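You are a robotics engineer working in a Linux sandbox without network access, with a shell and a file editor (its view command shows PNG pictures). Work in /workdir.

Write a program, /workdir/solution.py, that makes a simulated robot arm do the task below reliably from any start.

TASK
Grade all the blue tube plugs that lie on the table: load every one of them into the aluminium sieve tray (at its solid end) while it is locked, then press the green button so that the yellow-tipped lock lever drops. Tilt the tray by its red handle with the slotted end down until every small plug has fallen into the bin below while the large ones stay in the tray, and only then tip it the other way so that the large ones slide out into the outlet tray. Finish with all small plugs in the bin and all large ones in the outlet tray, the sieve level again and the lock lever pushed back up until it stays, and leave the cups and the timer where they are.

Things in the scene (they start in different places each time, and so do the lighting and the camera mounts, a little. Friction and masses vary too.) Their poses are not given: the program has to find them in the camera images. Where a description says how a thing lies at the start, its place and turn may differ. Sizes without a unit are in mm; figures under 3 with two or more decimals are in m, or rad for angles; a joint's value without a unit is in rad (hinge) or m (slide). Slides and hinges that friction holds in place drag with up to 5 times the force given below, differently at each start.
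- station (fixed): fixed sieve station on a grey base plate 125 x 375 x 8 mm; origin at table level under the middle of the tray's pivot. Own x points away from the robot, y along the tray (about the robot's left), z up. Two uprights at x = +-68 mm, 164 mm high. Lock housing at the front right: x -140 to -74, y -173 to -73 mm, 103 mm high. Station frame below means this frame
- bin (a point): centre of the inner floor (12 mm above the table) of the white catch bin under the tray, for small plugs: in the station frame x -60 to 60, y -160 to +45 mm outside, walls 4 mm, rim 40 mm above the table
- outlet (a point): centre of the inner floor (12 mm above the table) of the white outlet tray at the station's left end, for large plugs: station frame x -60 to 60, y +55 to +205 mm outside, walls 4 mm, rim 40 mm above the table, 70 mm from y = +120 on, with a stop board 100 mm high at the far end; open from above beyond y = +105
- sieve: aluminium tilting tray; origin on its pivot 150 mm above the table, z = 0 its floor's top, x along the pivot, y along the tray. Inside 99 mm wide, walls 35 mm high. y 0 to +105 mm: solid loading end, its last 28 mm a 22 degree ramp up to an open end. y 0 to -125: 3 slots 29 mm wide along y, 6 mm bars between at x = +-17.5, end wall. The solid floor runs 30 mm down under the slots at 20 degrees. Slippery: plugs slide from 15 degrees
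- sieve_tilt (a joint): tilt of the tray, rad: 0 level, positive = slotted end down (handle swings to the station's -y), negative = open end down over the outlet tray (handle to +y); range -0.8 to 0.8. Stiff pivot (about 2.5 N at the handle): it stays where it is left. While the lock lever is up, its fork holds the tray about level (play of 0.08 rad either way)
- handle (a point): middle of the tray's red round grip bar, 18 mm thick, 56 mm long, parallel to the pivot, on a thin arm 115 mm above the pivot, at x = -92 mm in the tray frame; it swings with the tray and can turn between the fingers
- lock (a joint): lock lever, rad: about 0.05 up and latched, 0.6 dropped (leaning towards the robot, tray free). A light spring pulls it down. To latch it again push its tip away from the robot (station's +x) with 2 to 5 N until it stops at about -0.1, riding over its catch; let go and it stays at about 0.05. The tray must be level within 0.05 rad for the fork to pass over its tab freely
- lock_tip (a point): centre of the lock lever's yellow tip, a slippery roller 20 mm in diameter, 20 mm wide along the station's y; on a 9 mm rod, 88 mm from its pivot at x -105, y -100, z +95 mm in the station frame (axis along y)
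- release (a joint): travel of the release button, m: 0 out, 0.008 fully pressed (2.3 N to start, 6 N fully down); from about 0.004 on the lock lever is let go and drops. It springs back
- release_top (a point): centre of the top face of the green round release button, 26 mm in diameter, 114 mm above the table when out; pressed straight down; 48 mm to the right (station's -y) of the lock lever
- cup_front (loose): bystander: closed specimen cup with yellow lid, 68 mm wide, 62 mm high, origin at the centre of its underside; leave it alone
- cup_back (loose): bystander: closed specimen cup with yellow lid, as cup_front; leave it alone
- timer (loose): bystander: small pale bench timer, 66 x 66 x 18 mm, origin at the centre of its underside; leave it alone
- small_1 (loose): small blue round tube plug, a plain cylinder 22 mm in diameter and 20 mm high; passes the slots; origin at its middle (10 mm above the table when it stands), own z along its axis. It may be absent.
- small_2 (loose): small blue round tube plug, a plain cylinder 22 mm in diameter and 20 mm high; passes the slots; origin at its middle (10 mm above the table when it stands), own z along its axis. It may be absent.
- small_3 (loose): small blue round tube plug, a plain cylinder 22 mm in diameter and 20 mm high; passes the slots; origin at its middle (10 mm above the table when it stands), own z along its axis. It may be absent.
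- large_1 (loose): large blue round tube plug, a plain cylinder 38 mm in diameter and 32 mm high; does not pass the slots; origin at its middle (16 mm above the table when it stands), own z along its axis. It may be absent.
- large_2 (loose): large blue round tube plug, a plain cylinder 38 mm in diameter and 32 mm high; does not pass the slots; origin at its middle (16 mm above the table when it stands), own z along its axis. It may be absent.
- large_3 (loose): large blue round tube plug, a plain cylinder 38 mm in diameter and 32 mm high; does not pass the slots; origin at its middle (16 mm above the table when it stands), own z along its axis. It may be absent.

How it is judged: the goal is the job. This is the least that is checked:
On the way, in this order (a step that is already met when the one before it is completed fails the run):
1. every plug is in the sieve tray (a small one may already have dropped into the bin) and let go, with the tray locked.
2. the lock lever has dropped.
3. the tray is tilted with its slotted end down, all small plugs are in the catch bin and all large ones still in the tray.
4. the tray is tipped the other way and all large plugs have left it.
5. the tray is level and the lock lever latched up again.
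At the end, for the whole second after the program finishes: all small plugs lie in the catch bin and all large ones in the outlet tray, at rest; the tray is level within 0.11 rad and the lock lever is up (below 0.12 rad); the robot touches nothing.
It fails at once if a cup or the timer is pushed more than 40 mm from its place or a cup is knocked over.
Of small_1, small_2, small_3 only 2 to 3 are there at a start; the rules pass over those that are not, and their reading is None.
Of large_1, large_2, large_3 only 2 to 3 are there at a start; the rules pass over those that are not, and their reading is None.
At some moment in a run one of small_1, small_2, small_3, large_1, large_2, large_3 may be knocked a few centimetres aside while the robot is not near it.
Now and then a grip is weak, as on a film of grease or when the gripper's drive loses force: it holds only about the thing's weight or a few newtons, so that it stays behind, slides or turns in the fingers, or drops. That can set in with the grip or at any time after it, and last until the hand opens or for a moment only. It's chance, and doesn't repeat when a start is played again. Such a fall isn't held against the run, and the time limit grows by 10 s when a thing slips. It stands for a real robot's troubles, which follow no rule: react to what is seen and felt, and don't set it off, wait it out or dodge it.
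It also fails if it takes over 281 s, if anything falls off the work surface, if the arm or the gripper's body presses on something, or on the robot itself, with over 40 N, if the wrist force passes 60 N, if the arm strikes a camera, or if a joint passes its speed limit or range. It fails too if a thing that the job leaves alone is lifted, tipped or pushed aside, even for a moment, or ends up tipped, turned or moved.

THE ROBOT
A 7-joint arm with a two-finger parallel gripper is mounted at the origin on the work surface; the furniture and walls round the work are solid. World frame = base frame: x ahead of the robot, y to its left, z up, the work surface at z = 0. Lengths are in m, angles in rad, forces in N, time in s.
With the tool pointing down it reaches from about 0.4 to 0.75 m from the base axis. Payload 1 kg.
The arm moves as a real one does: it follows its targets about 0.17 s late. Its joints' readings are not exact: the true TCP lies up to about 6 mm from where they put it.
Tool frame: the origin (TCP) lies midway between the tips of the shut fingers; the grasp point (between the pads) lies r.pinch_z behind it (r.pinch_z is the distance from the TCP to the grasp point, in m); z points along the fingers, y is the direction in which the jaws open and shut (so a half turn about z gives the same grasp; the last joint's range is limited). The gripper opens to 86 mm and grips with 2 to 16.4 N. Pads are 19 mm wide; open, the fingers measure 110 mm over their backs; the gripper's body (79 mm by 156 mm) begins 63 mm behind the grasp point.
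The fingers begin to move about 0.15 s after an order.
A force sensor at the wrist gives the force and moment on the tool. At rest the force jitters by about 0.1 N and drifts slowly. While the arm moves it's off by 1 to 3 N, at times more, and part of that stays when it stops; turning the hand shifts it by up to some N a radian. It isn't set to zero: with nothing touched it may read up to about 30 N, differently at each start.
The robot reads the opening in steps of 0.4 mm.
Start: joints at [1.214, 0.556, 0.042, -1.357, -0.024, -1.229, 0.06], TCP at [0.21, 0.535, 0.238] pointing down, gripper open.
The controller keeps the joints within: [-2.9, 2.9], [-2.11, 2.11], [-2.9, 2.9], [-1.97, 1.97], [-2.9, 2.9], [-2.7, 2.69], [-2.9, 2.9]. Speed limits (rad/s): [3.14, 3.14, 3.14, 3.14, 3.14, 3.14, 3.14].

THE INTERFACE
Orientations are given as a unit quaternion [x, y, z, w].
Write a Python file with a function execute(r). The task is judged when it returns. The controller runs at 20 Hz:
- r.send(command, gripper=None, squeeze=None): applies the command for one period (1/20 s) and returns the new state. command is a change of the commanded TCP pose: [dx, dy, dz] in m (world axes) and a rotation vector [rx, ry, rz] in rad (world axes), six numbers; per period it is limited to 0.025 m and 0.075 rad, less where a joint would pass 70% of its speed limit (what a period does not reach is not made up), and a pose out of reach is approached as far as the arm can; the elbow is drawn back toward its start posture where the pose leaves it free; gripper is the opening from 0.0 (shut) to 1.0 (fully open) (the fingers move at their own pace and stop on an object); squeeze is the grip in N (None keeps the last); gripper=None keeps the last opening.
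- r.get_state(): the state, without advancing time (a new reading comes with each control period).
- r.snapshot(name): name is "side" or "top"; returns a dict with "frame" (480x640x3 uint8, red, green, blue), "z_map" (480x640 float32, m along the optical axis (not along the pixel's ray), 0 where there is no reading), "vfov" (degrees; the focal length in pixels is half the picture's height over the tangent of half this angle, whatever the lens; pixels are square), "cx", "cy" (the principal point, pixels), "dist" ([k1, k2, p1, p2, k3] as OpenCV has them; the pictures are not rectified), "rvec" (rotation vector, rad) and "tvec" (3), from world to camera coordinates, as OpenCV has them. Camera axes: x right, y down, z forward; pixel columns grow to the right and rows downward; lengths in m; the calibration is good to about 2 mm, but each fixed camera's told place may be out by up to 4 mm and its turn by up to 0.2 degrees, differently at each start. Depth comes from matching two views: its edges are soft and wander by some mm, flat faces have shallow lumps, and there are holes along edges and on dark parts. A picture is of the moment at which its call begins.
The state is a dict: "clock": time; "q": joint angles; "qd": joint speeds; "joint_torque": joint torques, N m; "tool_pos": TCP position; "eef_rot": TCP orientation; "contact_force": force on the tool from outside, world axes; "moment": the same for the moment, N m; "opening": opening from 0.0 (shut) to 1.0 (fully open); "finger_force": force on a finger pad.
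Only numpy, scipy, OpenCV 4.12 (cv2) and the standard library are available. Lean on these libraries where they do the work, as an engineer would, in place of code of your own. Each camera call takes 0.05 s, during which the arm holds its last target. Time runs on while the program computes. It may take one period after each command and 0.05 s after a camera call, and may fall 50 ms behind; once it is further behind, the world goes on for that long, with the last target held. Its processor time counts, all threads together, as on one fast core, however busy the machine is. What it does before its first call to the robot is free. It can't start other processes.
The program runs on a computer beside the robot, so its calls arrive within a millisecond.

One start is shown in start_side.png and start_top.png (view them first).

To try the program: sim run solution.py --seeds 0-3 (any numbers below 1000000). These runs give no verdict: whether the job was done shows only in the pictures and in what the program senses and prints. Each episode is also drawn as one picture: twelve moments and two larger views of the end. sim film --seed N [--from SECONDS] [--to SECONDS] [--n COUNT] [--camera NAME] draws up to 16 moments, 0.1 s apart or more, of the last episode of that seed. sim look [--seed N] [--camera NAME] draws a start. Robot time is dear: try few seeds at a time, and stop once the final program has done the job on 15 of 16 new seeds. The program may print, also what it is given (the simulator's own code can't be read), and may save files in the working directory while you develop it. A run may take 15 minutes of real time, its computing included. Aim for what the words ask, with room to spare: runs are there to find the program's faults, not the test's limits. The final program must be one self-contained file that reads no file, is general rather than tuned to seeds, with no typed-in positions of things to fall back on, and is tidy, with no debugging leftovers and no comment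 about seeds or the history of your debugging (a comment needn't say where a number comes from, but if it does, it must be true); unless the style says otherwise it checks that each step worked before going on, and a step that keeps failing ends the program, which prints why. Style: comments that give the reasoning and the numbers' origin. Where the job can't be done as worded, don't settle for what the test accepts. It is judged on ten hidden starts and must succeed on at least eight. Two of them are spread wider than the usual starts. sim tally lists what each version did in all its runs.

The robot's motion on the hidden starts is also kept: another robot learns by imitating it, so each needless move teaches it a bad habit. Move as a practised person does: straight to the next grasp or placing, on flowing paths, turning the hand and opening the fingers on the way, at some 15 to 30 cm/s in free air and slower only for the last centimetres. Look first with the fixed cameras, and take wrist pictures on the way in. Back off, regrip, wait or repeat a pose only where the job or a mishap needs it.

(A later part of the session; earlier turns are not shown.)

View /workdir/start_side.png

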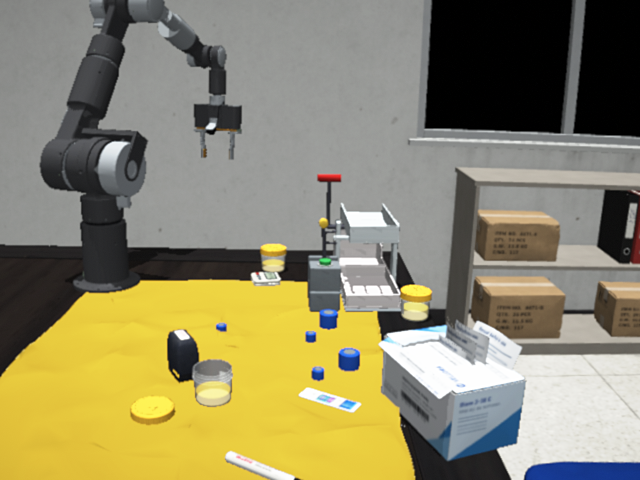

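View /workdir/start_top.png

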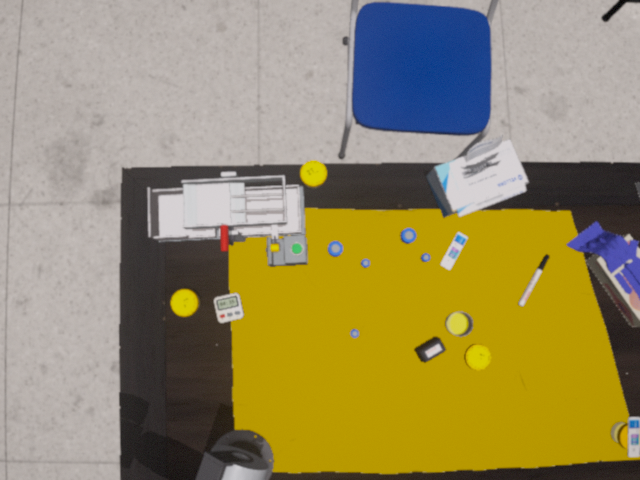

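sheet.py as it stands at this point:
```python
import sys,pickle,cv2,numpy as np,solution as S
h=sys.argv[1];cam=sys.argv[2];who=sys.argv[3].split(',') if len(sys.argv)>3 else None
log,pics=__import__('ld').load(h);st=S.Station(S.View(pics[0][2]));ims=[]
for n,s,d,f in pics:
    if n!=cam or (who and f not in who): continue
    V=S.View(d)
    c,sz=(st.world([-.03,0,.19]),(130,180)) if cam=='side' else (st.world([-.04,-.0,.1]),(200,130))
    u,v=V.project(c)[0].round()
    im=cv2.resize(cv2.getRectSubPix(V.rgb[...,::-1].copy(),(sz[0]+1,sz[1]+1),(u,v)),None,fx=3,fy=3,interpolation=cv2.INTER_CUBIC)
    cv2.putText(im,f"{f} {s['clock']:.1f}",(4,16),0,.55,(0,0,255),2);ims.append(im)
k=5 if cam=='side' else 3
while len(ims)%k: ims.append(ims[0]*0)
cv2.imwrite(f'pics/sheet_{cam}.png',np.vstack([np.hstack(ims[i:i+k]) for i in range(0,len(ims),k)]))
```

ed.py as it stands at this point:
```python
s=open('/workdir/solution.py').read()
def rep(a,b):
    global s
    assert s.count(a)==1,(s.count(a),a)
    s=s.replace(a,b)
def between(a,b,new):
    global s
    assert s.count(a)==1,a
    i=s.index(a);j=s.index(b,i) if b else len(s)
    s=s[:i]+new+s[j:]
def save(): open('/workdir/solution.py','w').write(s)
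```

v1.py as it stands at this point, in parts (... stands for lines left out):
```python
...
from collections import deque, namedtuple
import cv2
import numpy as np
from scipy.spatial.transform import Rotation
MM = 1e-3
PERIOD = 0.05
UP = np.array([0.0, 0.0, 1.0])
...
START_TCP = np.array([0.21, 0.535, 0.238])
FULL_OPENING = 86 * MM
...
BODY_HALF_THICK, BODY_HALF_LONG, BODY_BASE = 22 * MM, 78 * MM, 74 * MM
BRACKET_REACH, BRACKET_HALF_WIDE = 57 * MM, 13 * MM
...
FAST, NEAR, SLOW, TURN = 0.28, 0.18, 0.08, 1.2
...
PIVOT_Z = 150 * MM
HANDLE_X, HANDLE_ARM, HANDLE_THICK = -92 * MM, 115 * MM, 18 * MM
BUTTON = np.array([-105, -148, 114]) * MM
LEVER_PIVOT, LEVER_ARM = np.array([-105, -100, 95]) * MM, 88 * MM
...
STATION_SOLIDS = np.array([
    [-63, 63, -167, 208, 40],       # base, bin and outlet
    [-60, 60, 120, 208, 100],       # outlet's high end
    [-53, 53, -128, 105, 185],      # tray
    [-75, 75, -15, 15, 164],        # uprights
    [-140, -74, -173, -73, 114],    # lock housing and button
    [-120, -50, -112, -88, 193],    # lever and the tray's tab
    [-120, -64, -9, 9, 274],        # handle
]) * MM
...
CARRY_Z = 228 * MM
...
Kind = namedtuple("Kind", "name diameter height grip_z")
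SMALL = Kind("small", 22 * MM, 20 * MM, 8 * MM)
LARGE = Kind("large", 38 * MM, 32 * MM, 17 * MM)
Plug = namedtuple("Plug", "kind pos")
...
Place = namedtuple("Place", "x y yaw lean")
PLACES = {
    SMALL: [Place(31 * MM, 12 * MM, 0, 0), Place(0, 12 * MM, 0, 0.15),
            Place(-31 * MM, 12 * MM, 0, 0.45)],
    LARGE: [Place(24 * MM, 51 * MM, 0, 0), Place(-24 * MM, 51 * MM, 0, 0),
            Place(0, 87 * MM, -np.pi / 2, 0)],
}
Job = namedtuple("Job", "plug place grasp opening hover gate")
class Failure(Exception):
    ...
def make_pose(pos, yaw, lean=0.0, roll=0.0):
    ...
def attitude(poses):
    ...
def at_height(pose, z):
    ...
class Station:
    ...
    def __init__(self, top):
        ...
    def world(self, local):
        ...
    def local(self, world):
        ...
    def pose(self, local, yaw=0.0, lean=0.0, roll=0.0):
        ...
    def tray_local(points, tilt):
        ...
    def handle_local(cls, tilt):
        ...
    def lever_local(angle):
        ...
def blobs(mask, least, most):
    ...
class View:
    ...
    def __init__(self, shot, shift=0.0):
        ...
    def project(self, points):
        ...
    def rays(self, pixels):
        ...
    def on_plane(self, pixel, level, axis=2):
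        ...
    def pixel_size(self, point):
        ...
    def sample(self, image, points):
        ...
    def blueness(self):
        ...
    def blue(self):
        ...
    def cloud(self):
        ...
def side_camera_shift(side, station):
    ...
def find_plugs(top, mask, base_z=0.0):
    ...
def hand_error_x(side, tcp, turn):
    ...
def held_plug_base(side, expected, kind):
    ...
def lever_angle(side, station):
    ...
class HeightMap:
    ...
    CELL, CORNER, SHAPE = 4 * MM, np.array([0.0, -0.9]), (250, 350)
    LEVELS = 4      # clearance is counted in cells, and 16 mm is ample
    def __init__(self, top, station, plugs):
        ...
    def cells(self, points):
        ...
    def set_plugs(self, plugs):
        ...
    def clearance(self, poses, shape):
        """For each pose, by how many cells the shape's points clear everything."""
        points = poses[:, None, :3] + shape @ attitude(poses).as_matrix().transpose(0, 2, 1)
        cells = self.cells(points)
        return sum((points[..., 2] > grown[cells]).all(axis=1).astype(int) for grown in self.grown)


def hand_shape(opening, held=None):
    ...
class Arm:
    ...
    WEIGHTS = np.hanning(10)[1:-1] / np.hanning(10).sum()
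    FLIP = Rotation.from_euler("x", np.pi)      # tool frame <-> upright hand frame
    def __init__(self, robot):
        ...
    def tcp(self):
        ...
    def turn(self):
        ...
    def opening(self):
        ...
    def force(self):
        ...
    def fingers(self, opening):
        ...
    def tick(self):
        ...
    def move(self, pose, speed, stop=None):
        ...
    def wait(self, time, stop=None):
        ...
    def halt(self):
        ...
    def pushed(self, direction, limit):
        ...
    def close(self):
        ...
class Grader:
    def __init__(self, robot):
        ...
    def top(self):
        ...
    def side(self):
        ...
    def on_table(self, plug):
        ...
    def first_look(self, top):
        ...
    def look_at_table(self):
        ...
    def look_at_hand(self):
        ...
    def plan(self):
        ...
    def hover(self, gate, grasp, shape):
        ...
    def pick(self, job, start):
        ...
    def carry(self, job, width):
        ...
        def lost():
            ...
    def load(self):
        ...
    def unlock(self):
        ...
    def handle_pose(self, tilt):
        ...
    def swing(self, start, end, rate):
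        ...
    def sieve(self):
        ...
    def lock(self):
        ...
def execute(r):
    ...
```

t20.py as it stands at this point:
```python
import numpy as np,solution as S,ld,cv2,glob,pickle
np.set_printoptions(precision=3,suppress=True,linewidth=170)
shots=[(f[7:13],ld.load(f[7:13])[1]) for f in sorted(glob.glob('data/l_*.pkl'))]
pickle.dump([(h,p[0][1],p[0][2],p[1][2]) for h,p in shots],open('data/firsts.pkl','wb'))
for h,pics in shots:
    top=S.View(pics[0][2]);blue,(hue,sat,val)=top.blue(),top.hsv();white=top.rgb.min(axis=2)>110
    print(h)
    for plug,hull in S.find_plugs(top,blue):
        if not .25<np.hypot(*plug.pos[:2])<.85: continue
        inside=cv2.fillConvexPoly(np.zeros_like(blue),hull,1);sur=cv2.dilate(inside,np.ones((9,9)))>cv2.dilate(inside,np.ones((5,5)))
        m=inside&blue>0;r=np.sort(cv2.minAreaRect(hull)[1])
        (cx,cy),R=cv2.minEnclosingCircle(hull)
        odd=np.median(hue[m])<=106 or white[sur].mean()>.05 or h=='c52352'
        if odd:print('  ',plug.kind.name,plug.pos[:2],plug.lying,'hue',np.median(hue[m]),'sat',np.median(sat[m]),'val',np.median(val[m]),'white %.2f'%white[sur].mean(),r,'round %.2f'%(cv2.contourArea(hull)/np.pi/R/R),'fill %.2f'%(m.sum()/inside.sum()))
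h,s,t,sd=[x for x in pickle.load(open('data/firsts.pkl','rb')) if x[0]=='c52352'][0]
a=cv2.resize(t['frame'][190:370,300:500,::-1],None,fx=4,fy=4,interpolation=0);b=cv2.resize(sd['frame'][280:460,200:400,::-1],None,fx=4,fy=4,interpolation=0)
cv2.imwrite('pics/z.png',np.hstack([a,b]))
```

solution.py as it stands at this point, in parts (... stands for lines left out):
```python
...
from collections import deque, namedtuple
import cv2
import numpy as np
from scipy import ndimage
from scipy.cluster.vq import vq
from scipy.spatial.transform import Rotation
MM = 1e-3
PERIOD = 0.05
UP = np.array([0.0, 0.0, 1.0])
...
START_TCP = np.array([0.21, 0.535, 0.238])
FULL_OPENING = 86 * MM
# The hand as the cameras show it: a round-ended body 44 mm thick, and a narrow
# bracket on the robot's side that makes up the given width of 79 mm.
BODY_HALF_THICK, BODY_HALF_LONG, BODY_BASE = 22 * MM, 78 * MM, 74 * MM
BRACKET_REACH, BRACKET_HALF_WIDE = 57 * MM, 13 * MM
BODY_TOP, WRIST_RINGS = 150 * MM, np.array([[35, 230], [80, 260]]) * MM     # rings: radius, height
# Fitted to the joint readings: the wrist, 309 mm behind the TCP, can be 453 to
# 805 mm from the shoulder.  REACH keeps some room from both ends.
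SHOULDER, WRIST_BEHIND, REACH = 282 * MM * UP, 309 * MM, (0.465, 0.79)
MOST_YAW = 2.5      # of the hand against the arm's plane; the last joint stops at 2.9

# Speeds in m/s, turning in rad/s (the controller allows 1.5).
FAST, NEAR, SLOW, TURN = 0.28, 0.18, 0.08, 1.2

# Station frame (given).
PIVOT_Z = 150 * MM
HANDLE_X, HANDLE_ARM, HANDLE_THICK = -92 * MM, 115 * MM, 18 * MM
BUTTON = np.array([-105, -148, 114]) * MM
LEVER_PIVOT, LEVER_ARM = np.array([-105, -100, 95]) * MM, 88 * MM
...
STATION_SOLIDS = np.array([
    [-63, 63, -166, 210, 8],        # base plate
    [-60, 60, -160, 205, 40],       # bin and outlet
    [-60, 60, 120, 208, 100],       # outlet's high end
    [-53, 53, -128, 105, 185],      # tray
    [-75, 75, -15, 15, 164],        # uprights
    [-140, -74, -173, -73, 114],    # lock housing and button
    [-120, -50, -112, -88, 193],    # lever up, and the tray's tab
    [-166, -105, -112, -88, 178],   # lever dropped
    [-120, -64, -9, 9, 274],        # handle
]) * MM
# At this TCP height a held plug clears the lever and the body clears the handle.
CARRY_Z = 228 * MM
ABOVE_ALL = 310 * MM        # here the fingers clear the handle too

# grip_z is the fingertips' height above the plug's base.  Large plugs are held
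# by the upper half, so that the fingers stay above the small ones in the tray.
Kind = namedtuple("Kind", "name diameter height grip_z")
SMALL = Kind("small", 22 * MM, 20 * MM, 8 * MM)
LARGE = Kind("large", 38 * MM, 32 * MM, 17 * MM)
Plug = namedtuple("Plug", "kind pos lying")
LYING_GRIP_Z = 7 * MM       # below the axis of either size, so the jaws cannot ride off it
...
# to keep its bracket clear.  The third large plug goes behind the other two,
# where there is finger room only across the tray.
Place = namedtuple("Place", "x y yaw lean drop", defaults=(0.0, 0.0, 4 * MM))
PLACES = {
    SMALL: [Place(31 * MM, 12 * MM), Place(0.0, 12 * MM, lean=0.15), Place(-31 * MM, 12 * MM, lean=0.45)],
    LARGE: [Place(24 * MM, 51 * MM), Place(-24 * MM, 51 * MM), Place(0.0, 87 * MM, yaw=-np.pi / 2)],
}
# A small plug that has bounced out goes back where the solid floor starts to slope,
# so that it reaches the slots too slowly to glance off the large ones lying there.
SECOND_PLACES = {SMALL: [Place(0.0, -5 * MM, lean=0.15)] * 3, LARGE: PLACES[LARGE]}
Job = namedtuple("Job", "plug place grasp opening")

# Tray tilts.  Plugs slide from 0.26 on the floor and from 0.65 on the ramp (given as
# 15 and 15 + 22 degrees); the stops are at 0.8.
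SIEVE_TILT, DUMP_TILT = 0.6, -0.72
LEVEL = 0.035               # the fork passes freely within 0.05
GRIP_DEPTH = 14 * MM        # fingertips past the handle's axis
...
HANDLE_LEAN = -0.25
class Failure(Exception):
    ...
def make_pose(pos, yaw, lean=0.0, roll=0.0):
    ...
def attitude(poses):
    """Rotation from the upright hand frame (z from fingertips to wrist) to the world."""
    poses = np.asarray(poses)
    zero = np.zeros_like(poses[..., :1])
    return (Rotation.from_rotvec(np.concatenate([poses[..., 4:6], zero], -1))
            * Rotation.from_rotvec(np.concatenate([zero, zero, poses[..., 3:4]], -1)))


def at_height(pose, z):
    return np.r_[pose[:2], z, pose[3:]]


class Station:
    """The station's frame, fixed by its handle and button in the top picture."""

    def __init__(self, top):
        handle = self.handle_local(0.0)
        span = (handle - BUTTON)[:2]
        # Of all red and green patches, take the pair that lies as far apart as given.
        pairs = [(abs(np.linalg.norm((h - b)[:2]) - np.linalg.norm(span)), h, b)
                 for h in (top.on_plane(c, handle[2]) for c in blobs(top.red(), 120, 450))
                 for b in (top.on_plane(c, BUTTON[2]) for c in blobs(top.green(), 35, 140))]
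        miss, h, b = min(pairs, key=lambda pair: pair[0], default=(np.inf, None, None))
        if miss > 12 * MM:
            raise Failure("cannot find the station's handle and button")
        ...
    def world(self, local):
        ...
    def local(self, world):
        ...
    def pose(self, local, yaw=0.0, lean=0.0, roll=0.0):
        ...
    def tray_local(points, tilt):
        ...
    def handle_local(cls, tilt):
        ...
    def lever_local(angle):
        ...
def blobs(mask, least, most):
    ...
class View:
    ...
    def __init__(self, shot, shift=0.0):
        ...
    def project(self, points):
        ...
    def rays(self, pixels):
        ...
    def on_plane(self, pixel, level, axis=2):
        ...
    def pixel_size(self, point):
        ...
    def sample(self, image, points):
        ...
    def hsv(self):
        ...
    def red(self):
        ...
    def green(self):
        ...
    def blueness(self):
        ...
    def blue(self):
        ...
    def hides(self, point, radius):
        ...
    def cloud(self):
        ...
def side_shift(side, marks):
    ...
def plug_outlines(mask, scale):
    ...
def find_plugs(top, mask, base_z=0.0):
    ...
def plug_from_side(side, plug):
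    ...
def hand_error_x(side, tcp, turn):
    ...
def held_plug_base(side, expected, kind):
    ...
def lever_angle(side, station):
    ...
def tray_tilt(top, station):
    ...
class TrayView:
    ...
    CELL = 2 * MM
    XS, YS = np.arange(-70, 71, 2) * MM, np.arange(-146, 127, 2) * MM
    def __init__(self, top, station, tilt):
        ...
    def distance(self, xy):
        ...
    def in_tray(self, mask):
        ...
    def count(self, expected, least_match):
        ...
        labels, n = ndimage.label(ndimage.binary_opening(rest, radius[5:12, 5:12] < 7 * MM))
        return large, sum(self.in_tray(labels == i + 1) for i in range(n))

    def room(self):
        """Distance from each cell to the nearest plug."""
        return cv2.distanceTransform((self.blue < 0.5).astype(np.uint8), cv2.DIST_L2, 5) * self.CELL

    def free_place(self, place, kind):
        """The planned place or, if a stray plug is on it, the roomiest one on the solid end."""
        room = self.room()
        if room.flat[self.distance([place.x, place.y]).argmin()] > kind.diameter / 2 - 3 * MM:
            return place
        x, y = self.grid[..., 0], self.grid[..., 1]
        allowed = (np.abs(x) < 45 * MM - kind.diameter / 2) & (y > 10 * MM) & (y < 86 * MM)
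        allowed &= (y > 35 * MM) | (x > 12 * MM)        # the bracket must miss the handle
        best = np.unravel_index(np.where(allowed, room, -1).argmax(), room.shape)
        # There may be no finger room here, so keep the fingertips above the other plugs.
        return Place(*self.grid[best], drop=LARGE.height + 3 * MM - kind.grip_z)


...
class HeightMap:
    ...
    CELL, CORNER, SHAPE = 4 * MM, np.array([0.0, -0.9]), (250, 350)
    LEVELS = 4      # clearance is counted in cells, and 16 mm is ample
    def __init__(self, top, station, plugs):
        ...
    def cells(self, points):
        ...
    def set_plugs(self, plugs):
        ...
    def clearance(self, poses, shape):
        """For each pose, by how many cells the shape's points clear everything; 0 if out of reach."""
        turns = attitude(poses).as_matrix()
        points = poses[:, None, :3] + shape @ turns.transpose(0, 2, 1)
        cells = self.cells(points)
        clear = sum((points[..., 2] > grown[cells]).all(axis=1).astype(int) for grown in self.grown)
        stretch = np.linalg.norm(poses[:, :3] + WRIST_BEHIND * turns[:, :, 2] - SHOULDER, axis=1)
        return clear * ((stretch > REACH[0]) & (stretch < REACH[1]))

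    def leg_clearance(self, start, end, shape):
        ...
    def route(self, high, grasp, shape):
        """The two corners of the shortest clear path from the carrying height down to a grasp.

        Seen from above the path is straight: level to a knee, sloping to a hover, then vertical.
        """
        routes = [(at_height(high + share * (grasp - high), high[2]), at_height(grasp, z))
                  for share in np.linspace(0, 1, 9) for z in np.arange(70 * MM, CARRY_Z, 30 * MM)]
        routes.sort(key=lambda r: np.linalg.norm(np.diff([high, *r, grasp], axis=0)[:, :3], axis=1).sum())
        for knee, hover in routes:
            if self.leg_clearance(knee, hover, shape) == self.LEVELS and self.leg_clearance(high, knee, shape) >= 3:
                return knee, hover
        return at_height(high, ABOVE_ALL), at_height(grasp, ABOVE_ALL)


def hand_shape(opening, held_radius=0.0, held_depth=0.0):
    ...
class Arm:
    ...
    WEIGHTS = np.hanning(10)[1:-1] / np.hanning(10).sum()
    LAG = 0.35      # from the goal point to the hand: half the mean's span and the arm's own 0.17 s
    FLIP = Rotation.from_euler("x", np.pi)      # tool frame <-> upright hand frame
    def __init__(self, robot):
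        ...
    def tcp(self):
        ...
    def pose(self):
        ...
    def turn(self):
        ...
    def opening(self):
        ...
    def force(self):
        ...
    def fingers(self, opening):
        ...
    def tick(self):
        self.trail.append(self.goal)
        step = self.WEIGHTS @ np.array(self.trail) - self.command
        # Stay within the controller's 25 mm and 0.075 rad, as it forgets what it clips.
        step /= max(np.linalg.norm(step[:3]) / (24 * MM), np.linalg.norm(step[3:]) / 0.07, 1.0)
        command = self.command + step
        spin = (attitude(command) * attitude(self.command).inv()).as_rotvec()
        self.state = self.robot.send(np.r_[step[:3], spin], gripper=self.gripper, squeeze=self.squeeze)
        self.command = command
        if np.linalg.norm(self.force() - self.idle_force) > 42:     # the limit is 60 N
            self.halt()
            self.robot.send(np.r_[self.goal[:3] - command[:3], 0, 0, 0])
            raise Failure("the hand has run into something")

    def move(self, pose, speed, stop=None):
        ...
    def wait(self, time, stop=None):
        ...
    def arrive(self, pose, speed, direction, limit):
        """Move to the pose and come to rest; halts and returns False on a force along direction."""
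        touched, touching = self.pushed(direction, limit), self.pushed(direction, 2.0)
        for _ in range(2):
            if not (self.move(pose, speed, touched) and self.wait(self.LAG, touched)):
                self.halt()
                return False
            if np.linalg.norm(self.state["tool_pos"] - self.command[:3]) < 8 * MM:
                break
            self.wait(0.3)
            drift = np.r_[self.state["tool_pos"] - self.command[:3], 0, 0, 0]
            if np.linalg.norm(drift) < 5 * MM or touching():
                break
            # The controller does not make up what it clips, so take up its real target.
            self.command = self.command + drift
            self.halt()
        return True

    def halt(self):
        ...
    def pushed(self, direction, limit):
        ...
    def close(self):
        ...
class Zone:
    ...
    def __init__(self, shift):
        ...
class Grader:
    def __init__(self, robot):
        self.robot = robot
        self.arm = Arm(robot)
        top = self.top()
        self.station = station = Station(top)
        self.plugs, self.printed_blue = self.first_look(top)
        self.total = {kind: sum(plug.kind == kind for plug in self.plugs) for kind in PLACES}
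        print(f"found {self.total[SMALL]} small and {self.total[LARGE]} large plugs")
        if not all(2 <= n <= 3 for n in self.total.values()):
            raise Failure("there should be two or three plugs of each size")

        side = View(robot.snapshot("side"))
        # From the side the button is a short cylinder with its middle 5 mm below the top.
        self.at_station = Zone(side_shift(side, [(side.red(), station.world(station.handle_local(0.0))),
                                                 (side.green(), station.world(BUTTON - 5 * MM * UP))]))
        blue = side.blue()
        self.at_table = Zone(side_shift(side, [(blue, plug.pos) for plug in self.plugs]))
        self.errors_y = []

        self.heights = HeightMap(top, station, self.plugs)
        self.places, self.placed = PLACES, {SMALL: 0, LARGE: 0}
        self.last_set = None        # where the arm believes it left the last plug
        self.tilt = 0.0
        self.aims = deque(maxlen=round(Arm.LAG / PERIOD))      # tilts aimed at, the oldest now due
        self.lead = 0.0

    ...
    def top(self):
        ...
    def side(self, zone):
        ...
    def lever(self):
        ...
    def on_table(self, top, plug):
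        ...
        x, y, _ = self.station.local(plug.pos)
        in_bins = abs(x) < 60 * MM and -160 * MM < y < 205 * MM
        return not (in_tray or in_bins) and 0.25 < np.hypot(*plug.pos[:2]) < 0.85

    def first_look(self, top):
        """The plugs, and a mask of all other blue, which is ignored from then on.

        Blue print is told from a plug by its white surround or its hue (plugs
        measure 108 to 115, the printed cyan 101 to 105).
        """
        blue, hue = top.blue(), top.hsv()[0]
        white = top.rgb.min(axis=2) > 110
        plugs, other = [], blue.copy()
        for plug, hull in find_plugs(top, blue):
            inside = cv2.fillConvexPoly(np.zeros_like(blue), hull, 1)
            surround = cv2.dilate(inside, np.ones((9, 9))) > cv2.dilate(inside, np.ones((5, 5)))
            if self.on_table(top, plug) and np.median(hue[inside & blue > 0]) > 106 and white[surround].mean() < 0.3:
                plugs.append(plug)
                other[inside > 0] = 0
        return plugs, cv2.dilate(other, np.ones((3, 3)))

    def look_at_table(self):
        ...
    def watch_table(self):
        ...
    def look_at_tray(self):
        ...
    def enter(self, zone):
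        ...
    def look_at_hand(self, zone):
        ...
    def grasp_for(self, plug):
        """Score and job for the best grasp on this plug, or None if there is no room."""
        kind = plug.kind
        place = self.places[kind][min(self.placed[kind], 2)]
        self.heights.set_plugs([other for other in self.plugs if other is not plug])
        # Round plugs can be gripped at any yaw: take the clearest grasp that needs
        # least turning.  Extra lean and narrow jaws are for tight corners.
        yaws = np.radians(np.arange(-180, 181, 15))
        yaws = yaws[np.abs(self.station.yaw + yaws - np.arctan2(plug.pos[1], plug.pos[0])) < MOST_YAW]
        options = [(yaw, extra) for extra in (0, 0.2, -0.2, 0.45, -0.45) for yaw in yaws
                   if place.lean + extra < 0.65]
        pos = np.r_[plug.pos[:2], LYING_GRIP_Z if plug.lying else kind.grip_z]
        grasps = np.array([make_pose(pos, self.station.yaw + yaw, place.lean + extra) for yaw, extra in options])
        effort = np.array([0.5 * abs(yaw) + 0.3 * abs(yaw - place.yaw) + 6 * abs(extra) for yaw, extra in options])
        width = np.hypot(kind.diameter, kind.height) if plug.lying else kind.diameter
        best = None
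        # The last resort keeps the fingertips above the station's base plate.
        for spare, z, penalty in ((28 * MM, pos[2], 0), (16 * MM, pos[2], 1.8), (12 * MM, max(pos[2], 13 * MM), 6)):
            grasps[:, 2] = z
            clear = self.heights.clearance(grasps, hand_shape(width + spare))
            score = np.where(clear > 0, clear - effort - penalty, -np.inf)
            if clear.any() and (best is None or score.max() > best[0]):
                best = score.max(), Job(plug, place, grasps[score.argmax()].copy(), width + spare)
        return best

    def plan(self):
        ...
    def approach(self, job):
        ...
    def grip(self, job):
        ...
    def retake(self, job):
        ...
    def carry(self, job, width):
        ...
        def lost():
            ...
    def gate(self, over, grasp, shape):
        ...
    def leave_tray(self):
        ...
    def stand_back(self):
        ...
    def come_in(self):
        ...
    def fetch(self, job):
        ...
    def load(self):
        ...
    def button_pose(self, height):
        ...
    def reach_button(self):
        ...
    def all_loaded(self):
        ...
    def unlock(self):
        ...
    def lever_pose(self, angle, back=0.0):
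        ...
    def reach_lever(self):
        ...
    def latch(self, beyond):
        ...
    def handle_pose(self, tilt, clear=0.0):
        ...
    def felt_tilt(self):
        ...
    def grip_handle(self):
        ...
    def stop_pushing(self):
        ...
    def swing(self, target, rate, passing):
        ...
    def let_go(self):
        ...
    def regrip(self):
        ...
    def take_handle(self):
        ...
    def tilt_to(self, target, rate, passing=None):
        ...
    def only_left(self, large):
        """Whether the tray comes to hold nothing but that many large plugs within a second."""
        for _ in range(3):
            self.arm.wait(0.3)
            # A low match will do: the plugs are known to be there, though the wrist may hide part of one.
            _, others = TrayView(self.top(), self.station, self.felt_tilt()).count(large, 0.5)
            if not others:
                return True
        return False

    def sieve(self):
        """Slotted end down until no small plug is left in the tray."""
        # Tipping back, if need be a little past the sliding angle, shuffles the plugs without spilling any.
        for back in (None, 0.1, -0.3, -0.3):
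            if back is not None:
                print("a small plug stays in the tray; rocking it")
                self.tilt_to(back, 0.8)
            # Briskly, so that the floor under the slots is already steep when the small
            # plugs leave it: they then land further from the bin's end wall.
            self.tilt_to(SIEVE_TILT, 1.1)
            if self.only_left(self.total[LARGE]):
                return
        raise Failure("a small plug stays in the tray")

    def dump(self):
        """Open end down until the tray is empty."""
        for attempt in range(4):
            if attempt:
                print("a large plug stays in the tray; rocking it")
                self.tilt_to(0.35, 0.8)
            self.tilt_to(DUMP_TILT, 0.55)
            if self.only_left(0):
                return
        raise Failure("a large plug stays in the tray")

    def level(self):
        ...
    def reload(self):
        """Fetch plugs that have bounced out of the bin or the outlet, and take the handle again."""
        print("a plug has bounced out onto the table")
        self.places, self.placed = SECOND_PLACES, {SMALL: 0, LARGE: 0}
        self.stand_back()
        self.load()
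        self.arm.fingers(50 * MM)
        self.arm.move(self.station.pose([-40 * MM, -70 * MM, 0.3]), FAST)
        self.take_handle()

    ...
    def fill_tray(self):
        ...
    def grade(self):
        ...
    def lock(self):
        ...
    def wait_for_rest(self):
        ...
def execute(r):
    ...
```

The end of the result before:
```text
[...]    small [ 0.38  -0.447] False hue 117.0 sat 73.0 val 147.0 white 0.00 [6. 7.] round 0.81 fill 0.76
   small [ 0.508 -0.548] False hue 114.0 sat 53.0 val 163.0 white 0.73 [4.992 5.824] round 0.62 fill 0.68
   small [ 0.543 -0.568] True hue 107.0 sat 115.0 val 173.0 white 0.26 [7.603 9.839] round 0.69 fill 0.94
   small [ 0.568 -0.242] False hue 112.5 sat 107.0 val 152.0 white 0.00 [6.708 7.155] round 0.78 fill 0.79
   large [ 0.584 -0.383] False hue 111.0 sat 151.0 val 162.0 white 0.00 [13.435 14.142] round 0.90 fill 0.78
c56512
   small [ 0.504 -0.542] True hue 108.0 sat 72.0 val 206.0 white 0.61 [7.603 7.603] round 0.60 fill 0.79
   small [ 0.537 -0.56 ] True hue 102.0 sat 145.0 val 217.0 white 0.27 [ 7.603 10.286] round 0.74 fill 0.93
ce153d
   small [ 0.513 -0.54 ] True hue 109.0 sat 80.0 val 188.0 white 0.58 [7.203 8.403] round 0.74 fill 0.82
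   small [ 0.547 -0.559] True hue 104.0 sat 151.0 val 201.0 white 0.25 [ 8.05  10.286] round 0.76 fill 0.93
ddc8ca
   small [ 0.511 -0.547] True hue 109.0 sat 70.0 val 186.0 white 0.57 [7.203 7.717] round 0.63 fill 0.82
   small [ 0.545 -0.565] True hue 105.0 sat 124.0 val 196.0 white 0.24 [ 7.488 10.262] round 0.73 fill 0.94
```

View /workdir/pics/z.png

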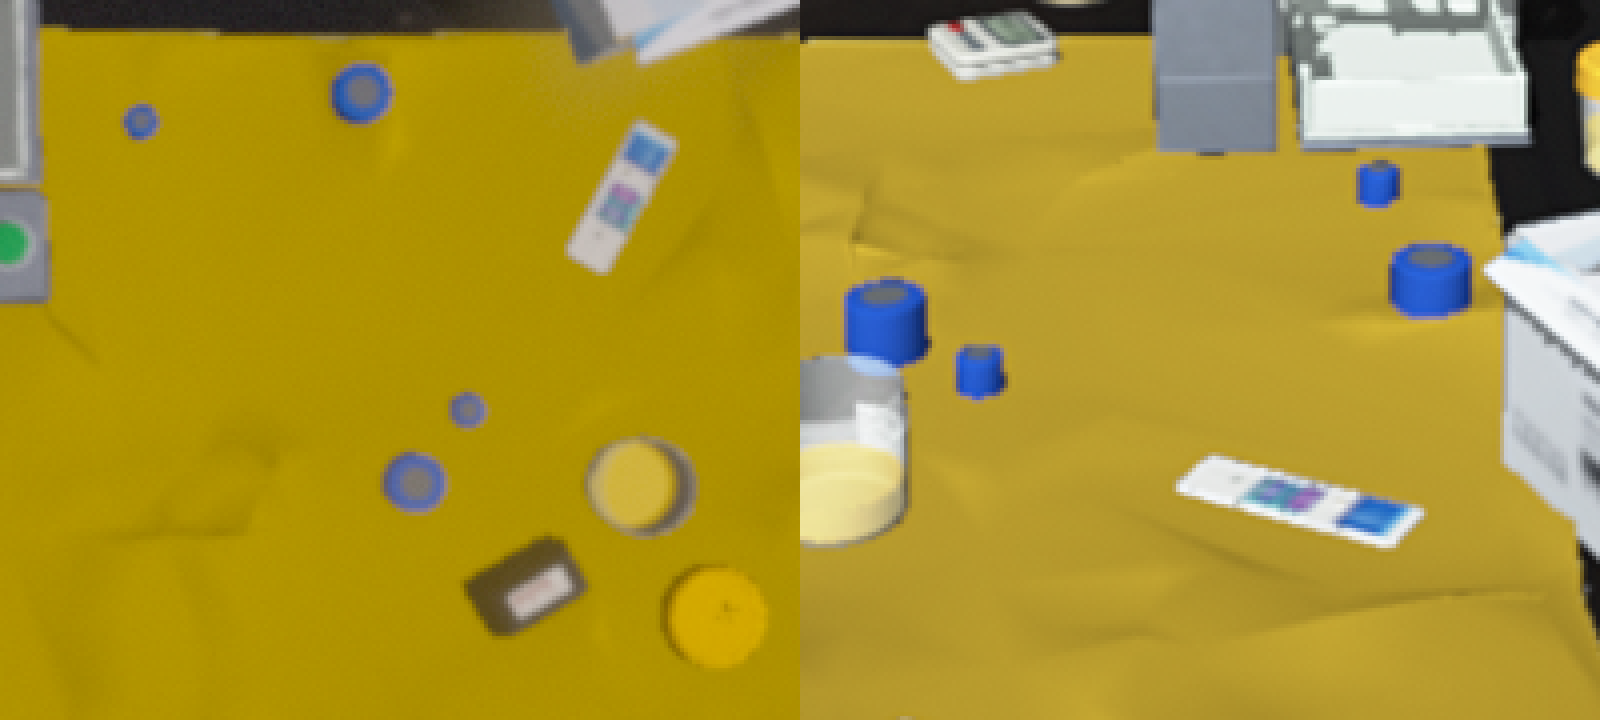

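```bash
cd /workdir && python3 sheet.py ce153d top only_left,look_at_tray; python3 - <<'EOF'
import cv2,ld
log,pics=ld.load('ce153d');print([(f,round(s['clock'],1)) for n,s,d,f in pics if s['clock']>50 and n=='top'])
im=cv2.imread('pics/sheet_top.png');print(im.shape);cv2.imwrite('pics/z.png',im[393*2:393*6])
EOF
```

View /workdir/pics/z.png

```text
[('look_at_table', 50.3), ('regrip', 55.9), ('only_left', 59.0), ('look_at_table', 60.0), ('look_at_table', 62.5), ('look_at_table', 63.0), ('look_at_tray', 66.3), ('look_at_table', 70.5), ('only_left', 74.1), ('only_left', 74.5), ('only_left', 74.8), ('only_left', 77.5), ('only_left', 77.8), ('only_left', 78.2), ('only_left', 81.5), ('only_left', 81.9), ('only_left', 82.2), ('only_left', 86.0), ('only_left', 86.4), ('only_left', 86.8)]
(2751, 1809, 3)
```

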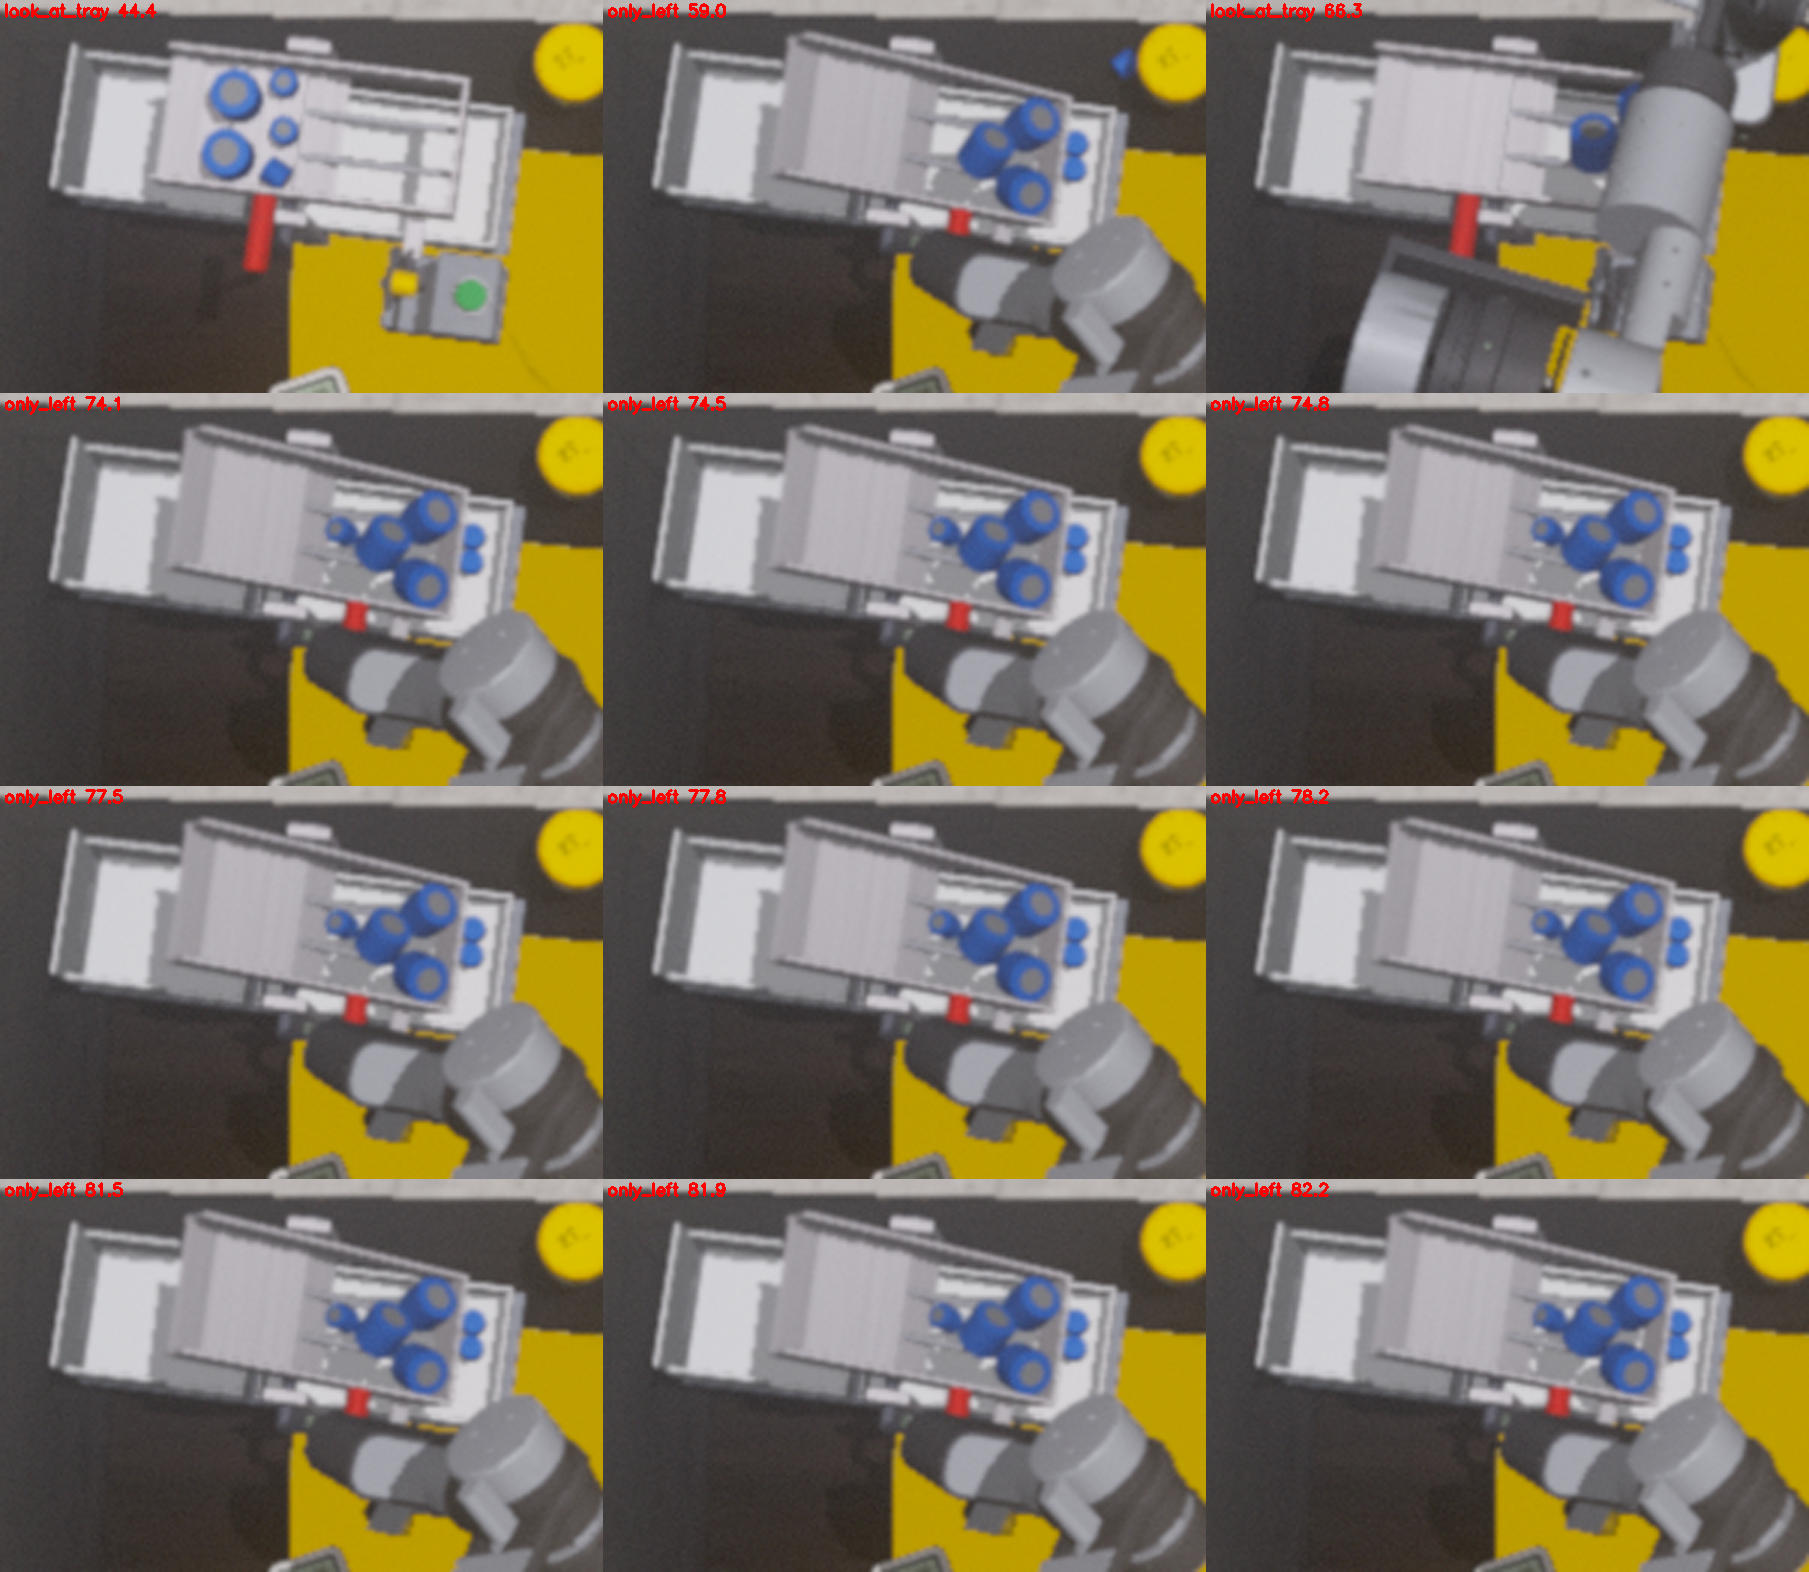

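```bash
cd /workdir && cat > e4.py <<'EOF'
from ed import *
import ed
rep('''# Fitted to the joint readings: the wrist, 309 mm behind the TCP, can be 453 to
# 805 mm from the shoulder.  REACH keeps some room from both ends.
SHOULDER, WRIST_BEHIND, REACH = 282 * MM * UP, 309 * MM, (0.465, 0.79)
''','''# Fitted to the joint readings: the wrist, 309 mm behind the TCP, can be 453 to
# 805 mm from the shoulder.  Paths are planned with some room from both ends.
SHOULDER, WRIST_BEHIND, ARM_LENGTH = 282 * MM * UP, 309 * MM, 805 * MM
REACH, PLANNED_REACH = (0.455, 0.79), (0.465, 0.785)
''')
rep('''def at_height(pose, z):
    return np.r_[pose[:2], z, pose[3:]]
''','''def at_height(pose, z):
    return np.r_[pose[:2], z, pose[3:]]


def shoulder_to_wrist(poses):
    return poses[..., :3] + attitude(poses).apply(WRIST_BEHIND * UP) - SHOULDER


def in_reach(poses):
    stretch = np.linalg.norm(shoulder_to_wrist(poses), axis=-1)
    return (stretch > PLANNED_REACH[0]) & (stretch < PLANNED_REACH[1])
''')
rep('''        stretch = np.linalg.norm(poses[:, :3] + WRIST_BEHIND * turns[:, :, 2] - SHOULDER, axis=1)
        return clear * ((stretch > REACH[0]) & (stretch < REACH[1]))
''','''        return clear * in_reach(poses)
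''')
rep('''        turns = attitude(poses).as_matrix()
        points = poses[:, None, :3] + shape @ turns.transpose(0, 2, 1)
''','''        points = poses[:, None, :3] + shape @ attitude(poses).as_matrix().transpose(0, 2, 1)
''')
rep('np.arange(70 * MM, CARRY_Z, 30 * MM)','np.arange(HOVER_Z, CARRY_Z, 30 * MM)')
rep('''ABOVE_ALL = 310''','''HOVER_Z = 70 * MM           # the last stretch down to a plug is vertical from at least here
ABOVE_ALL = 310''')
rep('''        self.trail.append(self.goal)
        step = self.WEIGHTS @ np.array(self.trail) - self.command
        # Stay within the controller's 25 mm and 0.075 rad, as it forgets what it clips.
        step /= max(np.linalg.norm(step[:3]) / (24 * MM), np.linalg.norm(step[3:]) / 0.07, 1.0)
''','''        self.trail.append(self.goal)
        wanted = self.WEIGHTS @ np.array(self.trail)
        # The controller forgets what it clips, so stay within reach and within its
        # 25 mm, 0.075 rad and (at 70% of the elbow's speed) 0.11 rad per period.
        wrists = shoulder_to_wrist(np.array([self.command, wanted]))
        stretch = np.linalg.norm(wrists, axis=1)
        allowed = np.clip(stretch, *REACH)
        wanted[:3] += wrists[1] * (allowed[1] / stretch[1] - 1)
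        step, bend = wanted - self.command, np.ptp(2 * np.arccos(allowed / ARM_LENGTH))
        step /= max(np.linalg.norm(step[:3]) / (24 * MM), np.linalg.norm(step[3:]) / 0.07, bend / 0.095, 1.0)
''')
rep('''            if np.linalg.norm(drift) < 5 * MM or touching():
                break
            # The controller does not make up what it clips, so take up its real target.
''','''            if touching():
                drift[:3] -= direction * (drift[:3] @ direction)
            if np.linalg.norm(drift) < 5 * MM:
                break
            # The controller has clipped some steps after all, so take up its real target.
''')
rep('''        best = None
        # The last resort''','''        best, reachable = None, in_reach(np.array([at_height(grasp, HOVER_Z) for grasp in grasps]))
        # The last resort''')
rep('clear = self.heights.clearance(grasps, hand_shape(width + spare))','clear = self.heights.clearance(grasps, hand_shape(width + spare)) * reachable')
between('''        Blue print is told from a plug''','''            inside = cv2.fillConvexPoly(np.zeros_like(blue)''','''        Blue print has white paper round it and, unlike a standing plug, no spot in its middle.
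        """
        blue, white = top.blue(), top.rgb.min(axis=2) > 110
        plugs, other = [], blue.copy()
        for plug, hull in find_plugs(top, blue):
''')
rep('if self.on_table(top, plug) and np.median(hue[inside & blue > 0]) > 106 and white[surround].mean() < 0.3:',
    'if self.on_table(top, plug) and white[surround].mean() < (0.1 if plug.lying else 0.2):')
between('# A small plug that has bounced out goes back','Job = namedtuple','')
rep('''    def free_place(self, place, kind):
        """The planned place or, if a stray plug is on it, the roomiest one on the solid end."""
        room = self.room()
        if room.flat[self.distance([place.x, place.y]).argmin()] > kind.diameter / 2 - 3 * MM:
            return place
''','''    def room_at(self, x, y):
        return self.room().flat[self.distance([x, y]).argmin()]

    def second_place(self):
        """Where to put a small plug back while large ones lie on the slots.

        That is ahead of the clearest slot, where the solid floor starts to slope:
        it then passes too slowly to glance off them.
        """
        place = max(PLACES[SMALL], key=lambda p: min(self.room_at(p.x, -40 * MM), 30 * MM) - p.lean * MM)
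        return place._replace(y=-5 * MM)

    def free_place(self, place, kind):
        """The planned place or, if a stray plug is on it, the roomiest one on the solid end."""
        if self.room_at(place.x, place.y) > kind.diameter / 2 - 3 * MM:
            return place
''')
rep('np.where(allowed, room, -1).argmax(), room.shape)','np.where(allowed, self.room(), -1).argmax(), allowed.shape)')
rep('''        self.places, self.placed = SECOND_PLACES, {SMALL: 0, LARGE: 0}
''','''        self.places = {SMALL: [self.tray.second_place()] * 3, LARGE: PLACES[LARGE]}
        self.placed = {SMALL: 0, LARGE: 0}
''')
rep('''        self.tilt = 0.0
''','''        self.tilt = 0.0
        self.tray = None            # the last view of the tilted tray
''')
rep('''            # A low match will do: the plugs are known to be there, though the wrist may hide part of one.
            _, others = TrayView(self.top(), self.station, self.felt_tilt()).count(large, 0.5)
''','''            self.tray = TrayView(self.top(), self.station, self.felt_tilt())
            # A low match will do: the plugs are known to be there, though the wrist may hide part of one.
            _, others = self.tray.count(large, 0.5)
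''')
between('    def sieve(self):','    def dump(self):','''    def sieve(self):
        """Slotted end down until no small plug is left in the tray."""
        back, before = -0.3, None
        for attempt in range(8):
            if attempt:
                # Just past the sliding angle the plugs shuffle too slowly to climb the
                # ramp.  Go further back only if the last try has moved none of them.
                print("a small plug stays in the tray; rocking it")
                if before is not None and np.sum(np.abs(self.tray.blue - before.blue) > 0.9) < 20:
                    back -= 0.05
                before = self.tray
                self.tilt_to(back, 0.8)
            # Briskly, so that the floor under the slots is already steep when the small
            # plugs leave it: they then land further from the bin's end wall.
            self.tilt_to(SIEVE_TILT, 1.1)
            if self.only_left(self.total[LARGE]):
                return
        raise Failure("a small plug stays in the tray")

''')
save()
EOF
python3 e4.py; cat grab.py; sim look --seed 20 --camera top; cat > t21.py <<'EOF'
import numpy as np,solution as S,ld,pickle,time
log,pics=ld.load('ce153d');st=S.Station(S.View(pics[0][2]));prev=None
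for n,s,d,fn in pics:
    if fn!='only_left':continue
    turn=S.Rotation.from_quat(s['eef_rot'])*S.Arm.FLIP;_,y,z=st.local(s['tool_pos']+turn.apply([0,0,.014]));t=np.arctan2(-y,z-.15)-.03
    T=S.TrayView(S.View(d),st,t)
    print(round(s['clock'],1),round(t,3),prev is not None and np.sum(np.abs(T.blue-prev.blue)>.9),T.second_place(),[round(T.room_at(x,-.04),3) for x in (.031,0,-.031)]);prev=T
class R:
    def __init__(s,a):s.a=a
    def get_state(s): return s.a[1]
    def snapshot(s,n): return s.a[2 if n=='top' else 3]
    def send(s,c,**k): return s.a[1]
for a in pickle.load(open('data/firsts.pkl','rb')):
    g=S.Grader(R(a));print(a[0],g.station.origin.round(3),round(g.station.yaw,2),max(np.hypot(*p.pos[:2]) for p in g.plugs).round(3),min(np.hypot(*p.pos[:2]) for p in g.plugs).round(3))
t=time.time();g.arm.wait(5);print((time.time()-t)/100)
EOF
python3 t21.py
```

```text
import numpy as np, pickle, os, glob
def execute(r):
    s=r.get_state()
    d={'state':s,'pinch':r.pinch_z}
    for n in ('top','side'):
        d[n]=[r.snapshot(n) for _ in range(3)]
    k=len(glob.glob('/workdir/data/s*.pkl'))
    import hashlib
    h=hashlib.md5(np.asarray(d['top'][0]['tvec']).tobytes()).hexdigest()[:6]
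    pickle.dump(d,open(f'/workdir/data/s_{h}.pkl','wb'))
    print(h,s,r.pinch_z,[a for a in dir(r) if a[0]!='_'])
    for n in ('top','side'): print({k:v for k,v in d[n][0].items() if k not in('frame','z_map')})
picture: /workdir/pics/look_3.png
59.0 0.633 False Place(x=0.031, y=-0.005, yaw=0.0, lean=0.0, drop=0.004) [np.float32(0.018), np.float32(0.004), np.float32(0.017)]
74.1 0.63 113 Place(x=0.031, y=-0.005, yaw=0.0, lean=0.0, drop=0.004) [np.float32(0.017), np.float32(0.0), np.float32(0.016)]
74.5 0.631 0 Place(x=0.031, y=-0.005, yaw=0.0, lean=0.0, drop=0.004) [np.float32(0.017), np.float32(0.0), np.float32(0.017)]
74.8 0.63 1 Place(x=0.031, y=-0.005, yaw=0.0, lean=0.0, drop=0.004) [np.float32(0.017), np.float32(0.0), np.float32(0.017)]
77.5 0.632 2 Place(x=0.031, y=-0.005, yaw=0.0, lean=0.0, drop=0.004) [np.float32(0.017), np.float32(0.0), np.float32(0.017)]
77.8 0.632 1 Place(x=0.031, y=-0.005, yaw=0.0, lean=0.0, drop=0.004) [np.float32(0.017), np.float32(0.0), np.float32(0.017)]
78.2 0.632 1 Place(x=0.031, y=-0.005, yaw=0.0, lean=0.0, drop=0.004) [np.float32(0.017), np.float32(0.0), np.float32(0.017)]
81.5 0.644 1 Place(x=0.031, y=-0.005, yaw=0.0, lean=0.0, drop=0.004) [np.float32(0.017), np.float32(0.0), np.float32(0.017)]
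81.9 0.629 1 Place(x=0.031, y=-0.005, yaw=0.0, lean=0.0, drop=0.004) [np.float32(0.017), np.float32(0.0), np.float32(0.017)]
82.2 0.609 1 Place(x=0.031, y=-0.005, yaw=0.0, lean=0.0, drop=0.004) [np.float32(0.017), np.float32(0.0), np.float32(0.017)]
86.0 0.622 0 Place(x=0.031, y=-0.005, yaw=0.0, lean=0.0, drop=0.004) [np.float32(0.017), np.float32(0.0), np.float32(0.017)]
86.4 0.598 0 Place(x=0.031, y=-0.005, yaw=0.0, lean=0.0, drop=0.004) [np.float32(0.017), np.float32(0.0), np.float32(0.017)]
86.8 0.599 1 Place(x=0.031, y=-0.005, yaw=0.0, lean=0.0, drop=0.004) [np.float32(0.017), np.float32(0.0), np.float32(0.017)]
found 2 small and 2 large plugs
05a483 [0.617 0.019 0.   ] -0.05 0.615 0.444
found 3 small and 2 large plugs
13a246 [0.61  0.026 0.   ] -0.06 0.713 0.61
found 2 small and 2 large plugs
1cfedf [ 0.627 -0.016  0.   ] -0.09 0.706 0.577
found 2 small and 2 large plugs
35ec04 [ 0.578 -0.     0.   ] -0.11 0.624 0.467
found 3 small and 2 large plugs
3c0452 [ 0.62  -0.022  0.   ] -0.06 0.677 0.444
found 2 small and 3 large plugs
57287a [ 0.596 -0.011  0.   ] -0.1 0.717 0.481
found 2 small and 2 large plugs
6bc64c [0.592 0.029 0.   ] 0.08 0.664 0.557
found 3 small and 3 large plugs
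6c6ef5 [0.59 0.03 0.  ] -0.08 0.698 0.437
found 2 small and 3 large plugs
711be6 [ 0.614 -0.013  0.   ] -0.12 0.722 0.511
found 2 small and 2 large plugs
80e7a6 [ 0.605 -0.007  0.   ] -0.04 0.709 0.586
found 2 small and 2 large plugs
877fd5 [0.601 0.031 0.   ] 0.11 0.67 0.571
found 3 small and 2 large plugs
b04947 [ 0.622  0.022 -0.   ] -0.05 0.684 0.517
found 3 small and 3 large plugs
b2e896 [ 0.624 -0.015  0.   ] -0.11 0.667 0.528
found 3 small and 2 large plugs
b4e23a [0.612 0.022 0.   ] -0.11 0.638 0.484
found 2 small and 3 large plugs
b5ba99 [ 0.592 -0.024  0.   ] 0.04 0.613 0.436
found 3 small and 3 large plugs
bc2d11 [ 0.588 -0.023  0.   ] -0.02 0.72 0.52
found 2 small and 2 large plugs
c52352 [ 0.592 -0.007  0.   ] -0.0 0.698 0.53
found 3 small and 3 large plugs
c56512 [0.621 0.002 0.   ] -0.1 0.664 0.493
found 3 small and 3 large plugs
ce153d [0.62  0.011 0.   ] -0.1 0.645 0.56
found 2 small and 3 large plugs
ddc8ca [ 0.606 -0.01   0.   ] -0.03 0.693 0.584
9.311914443969726e-05
```

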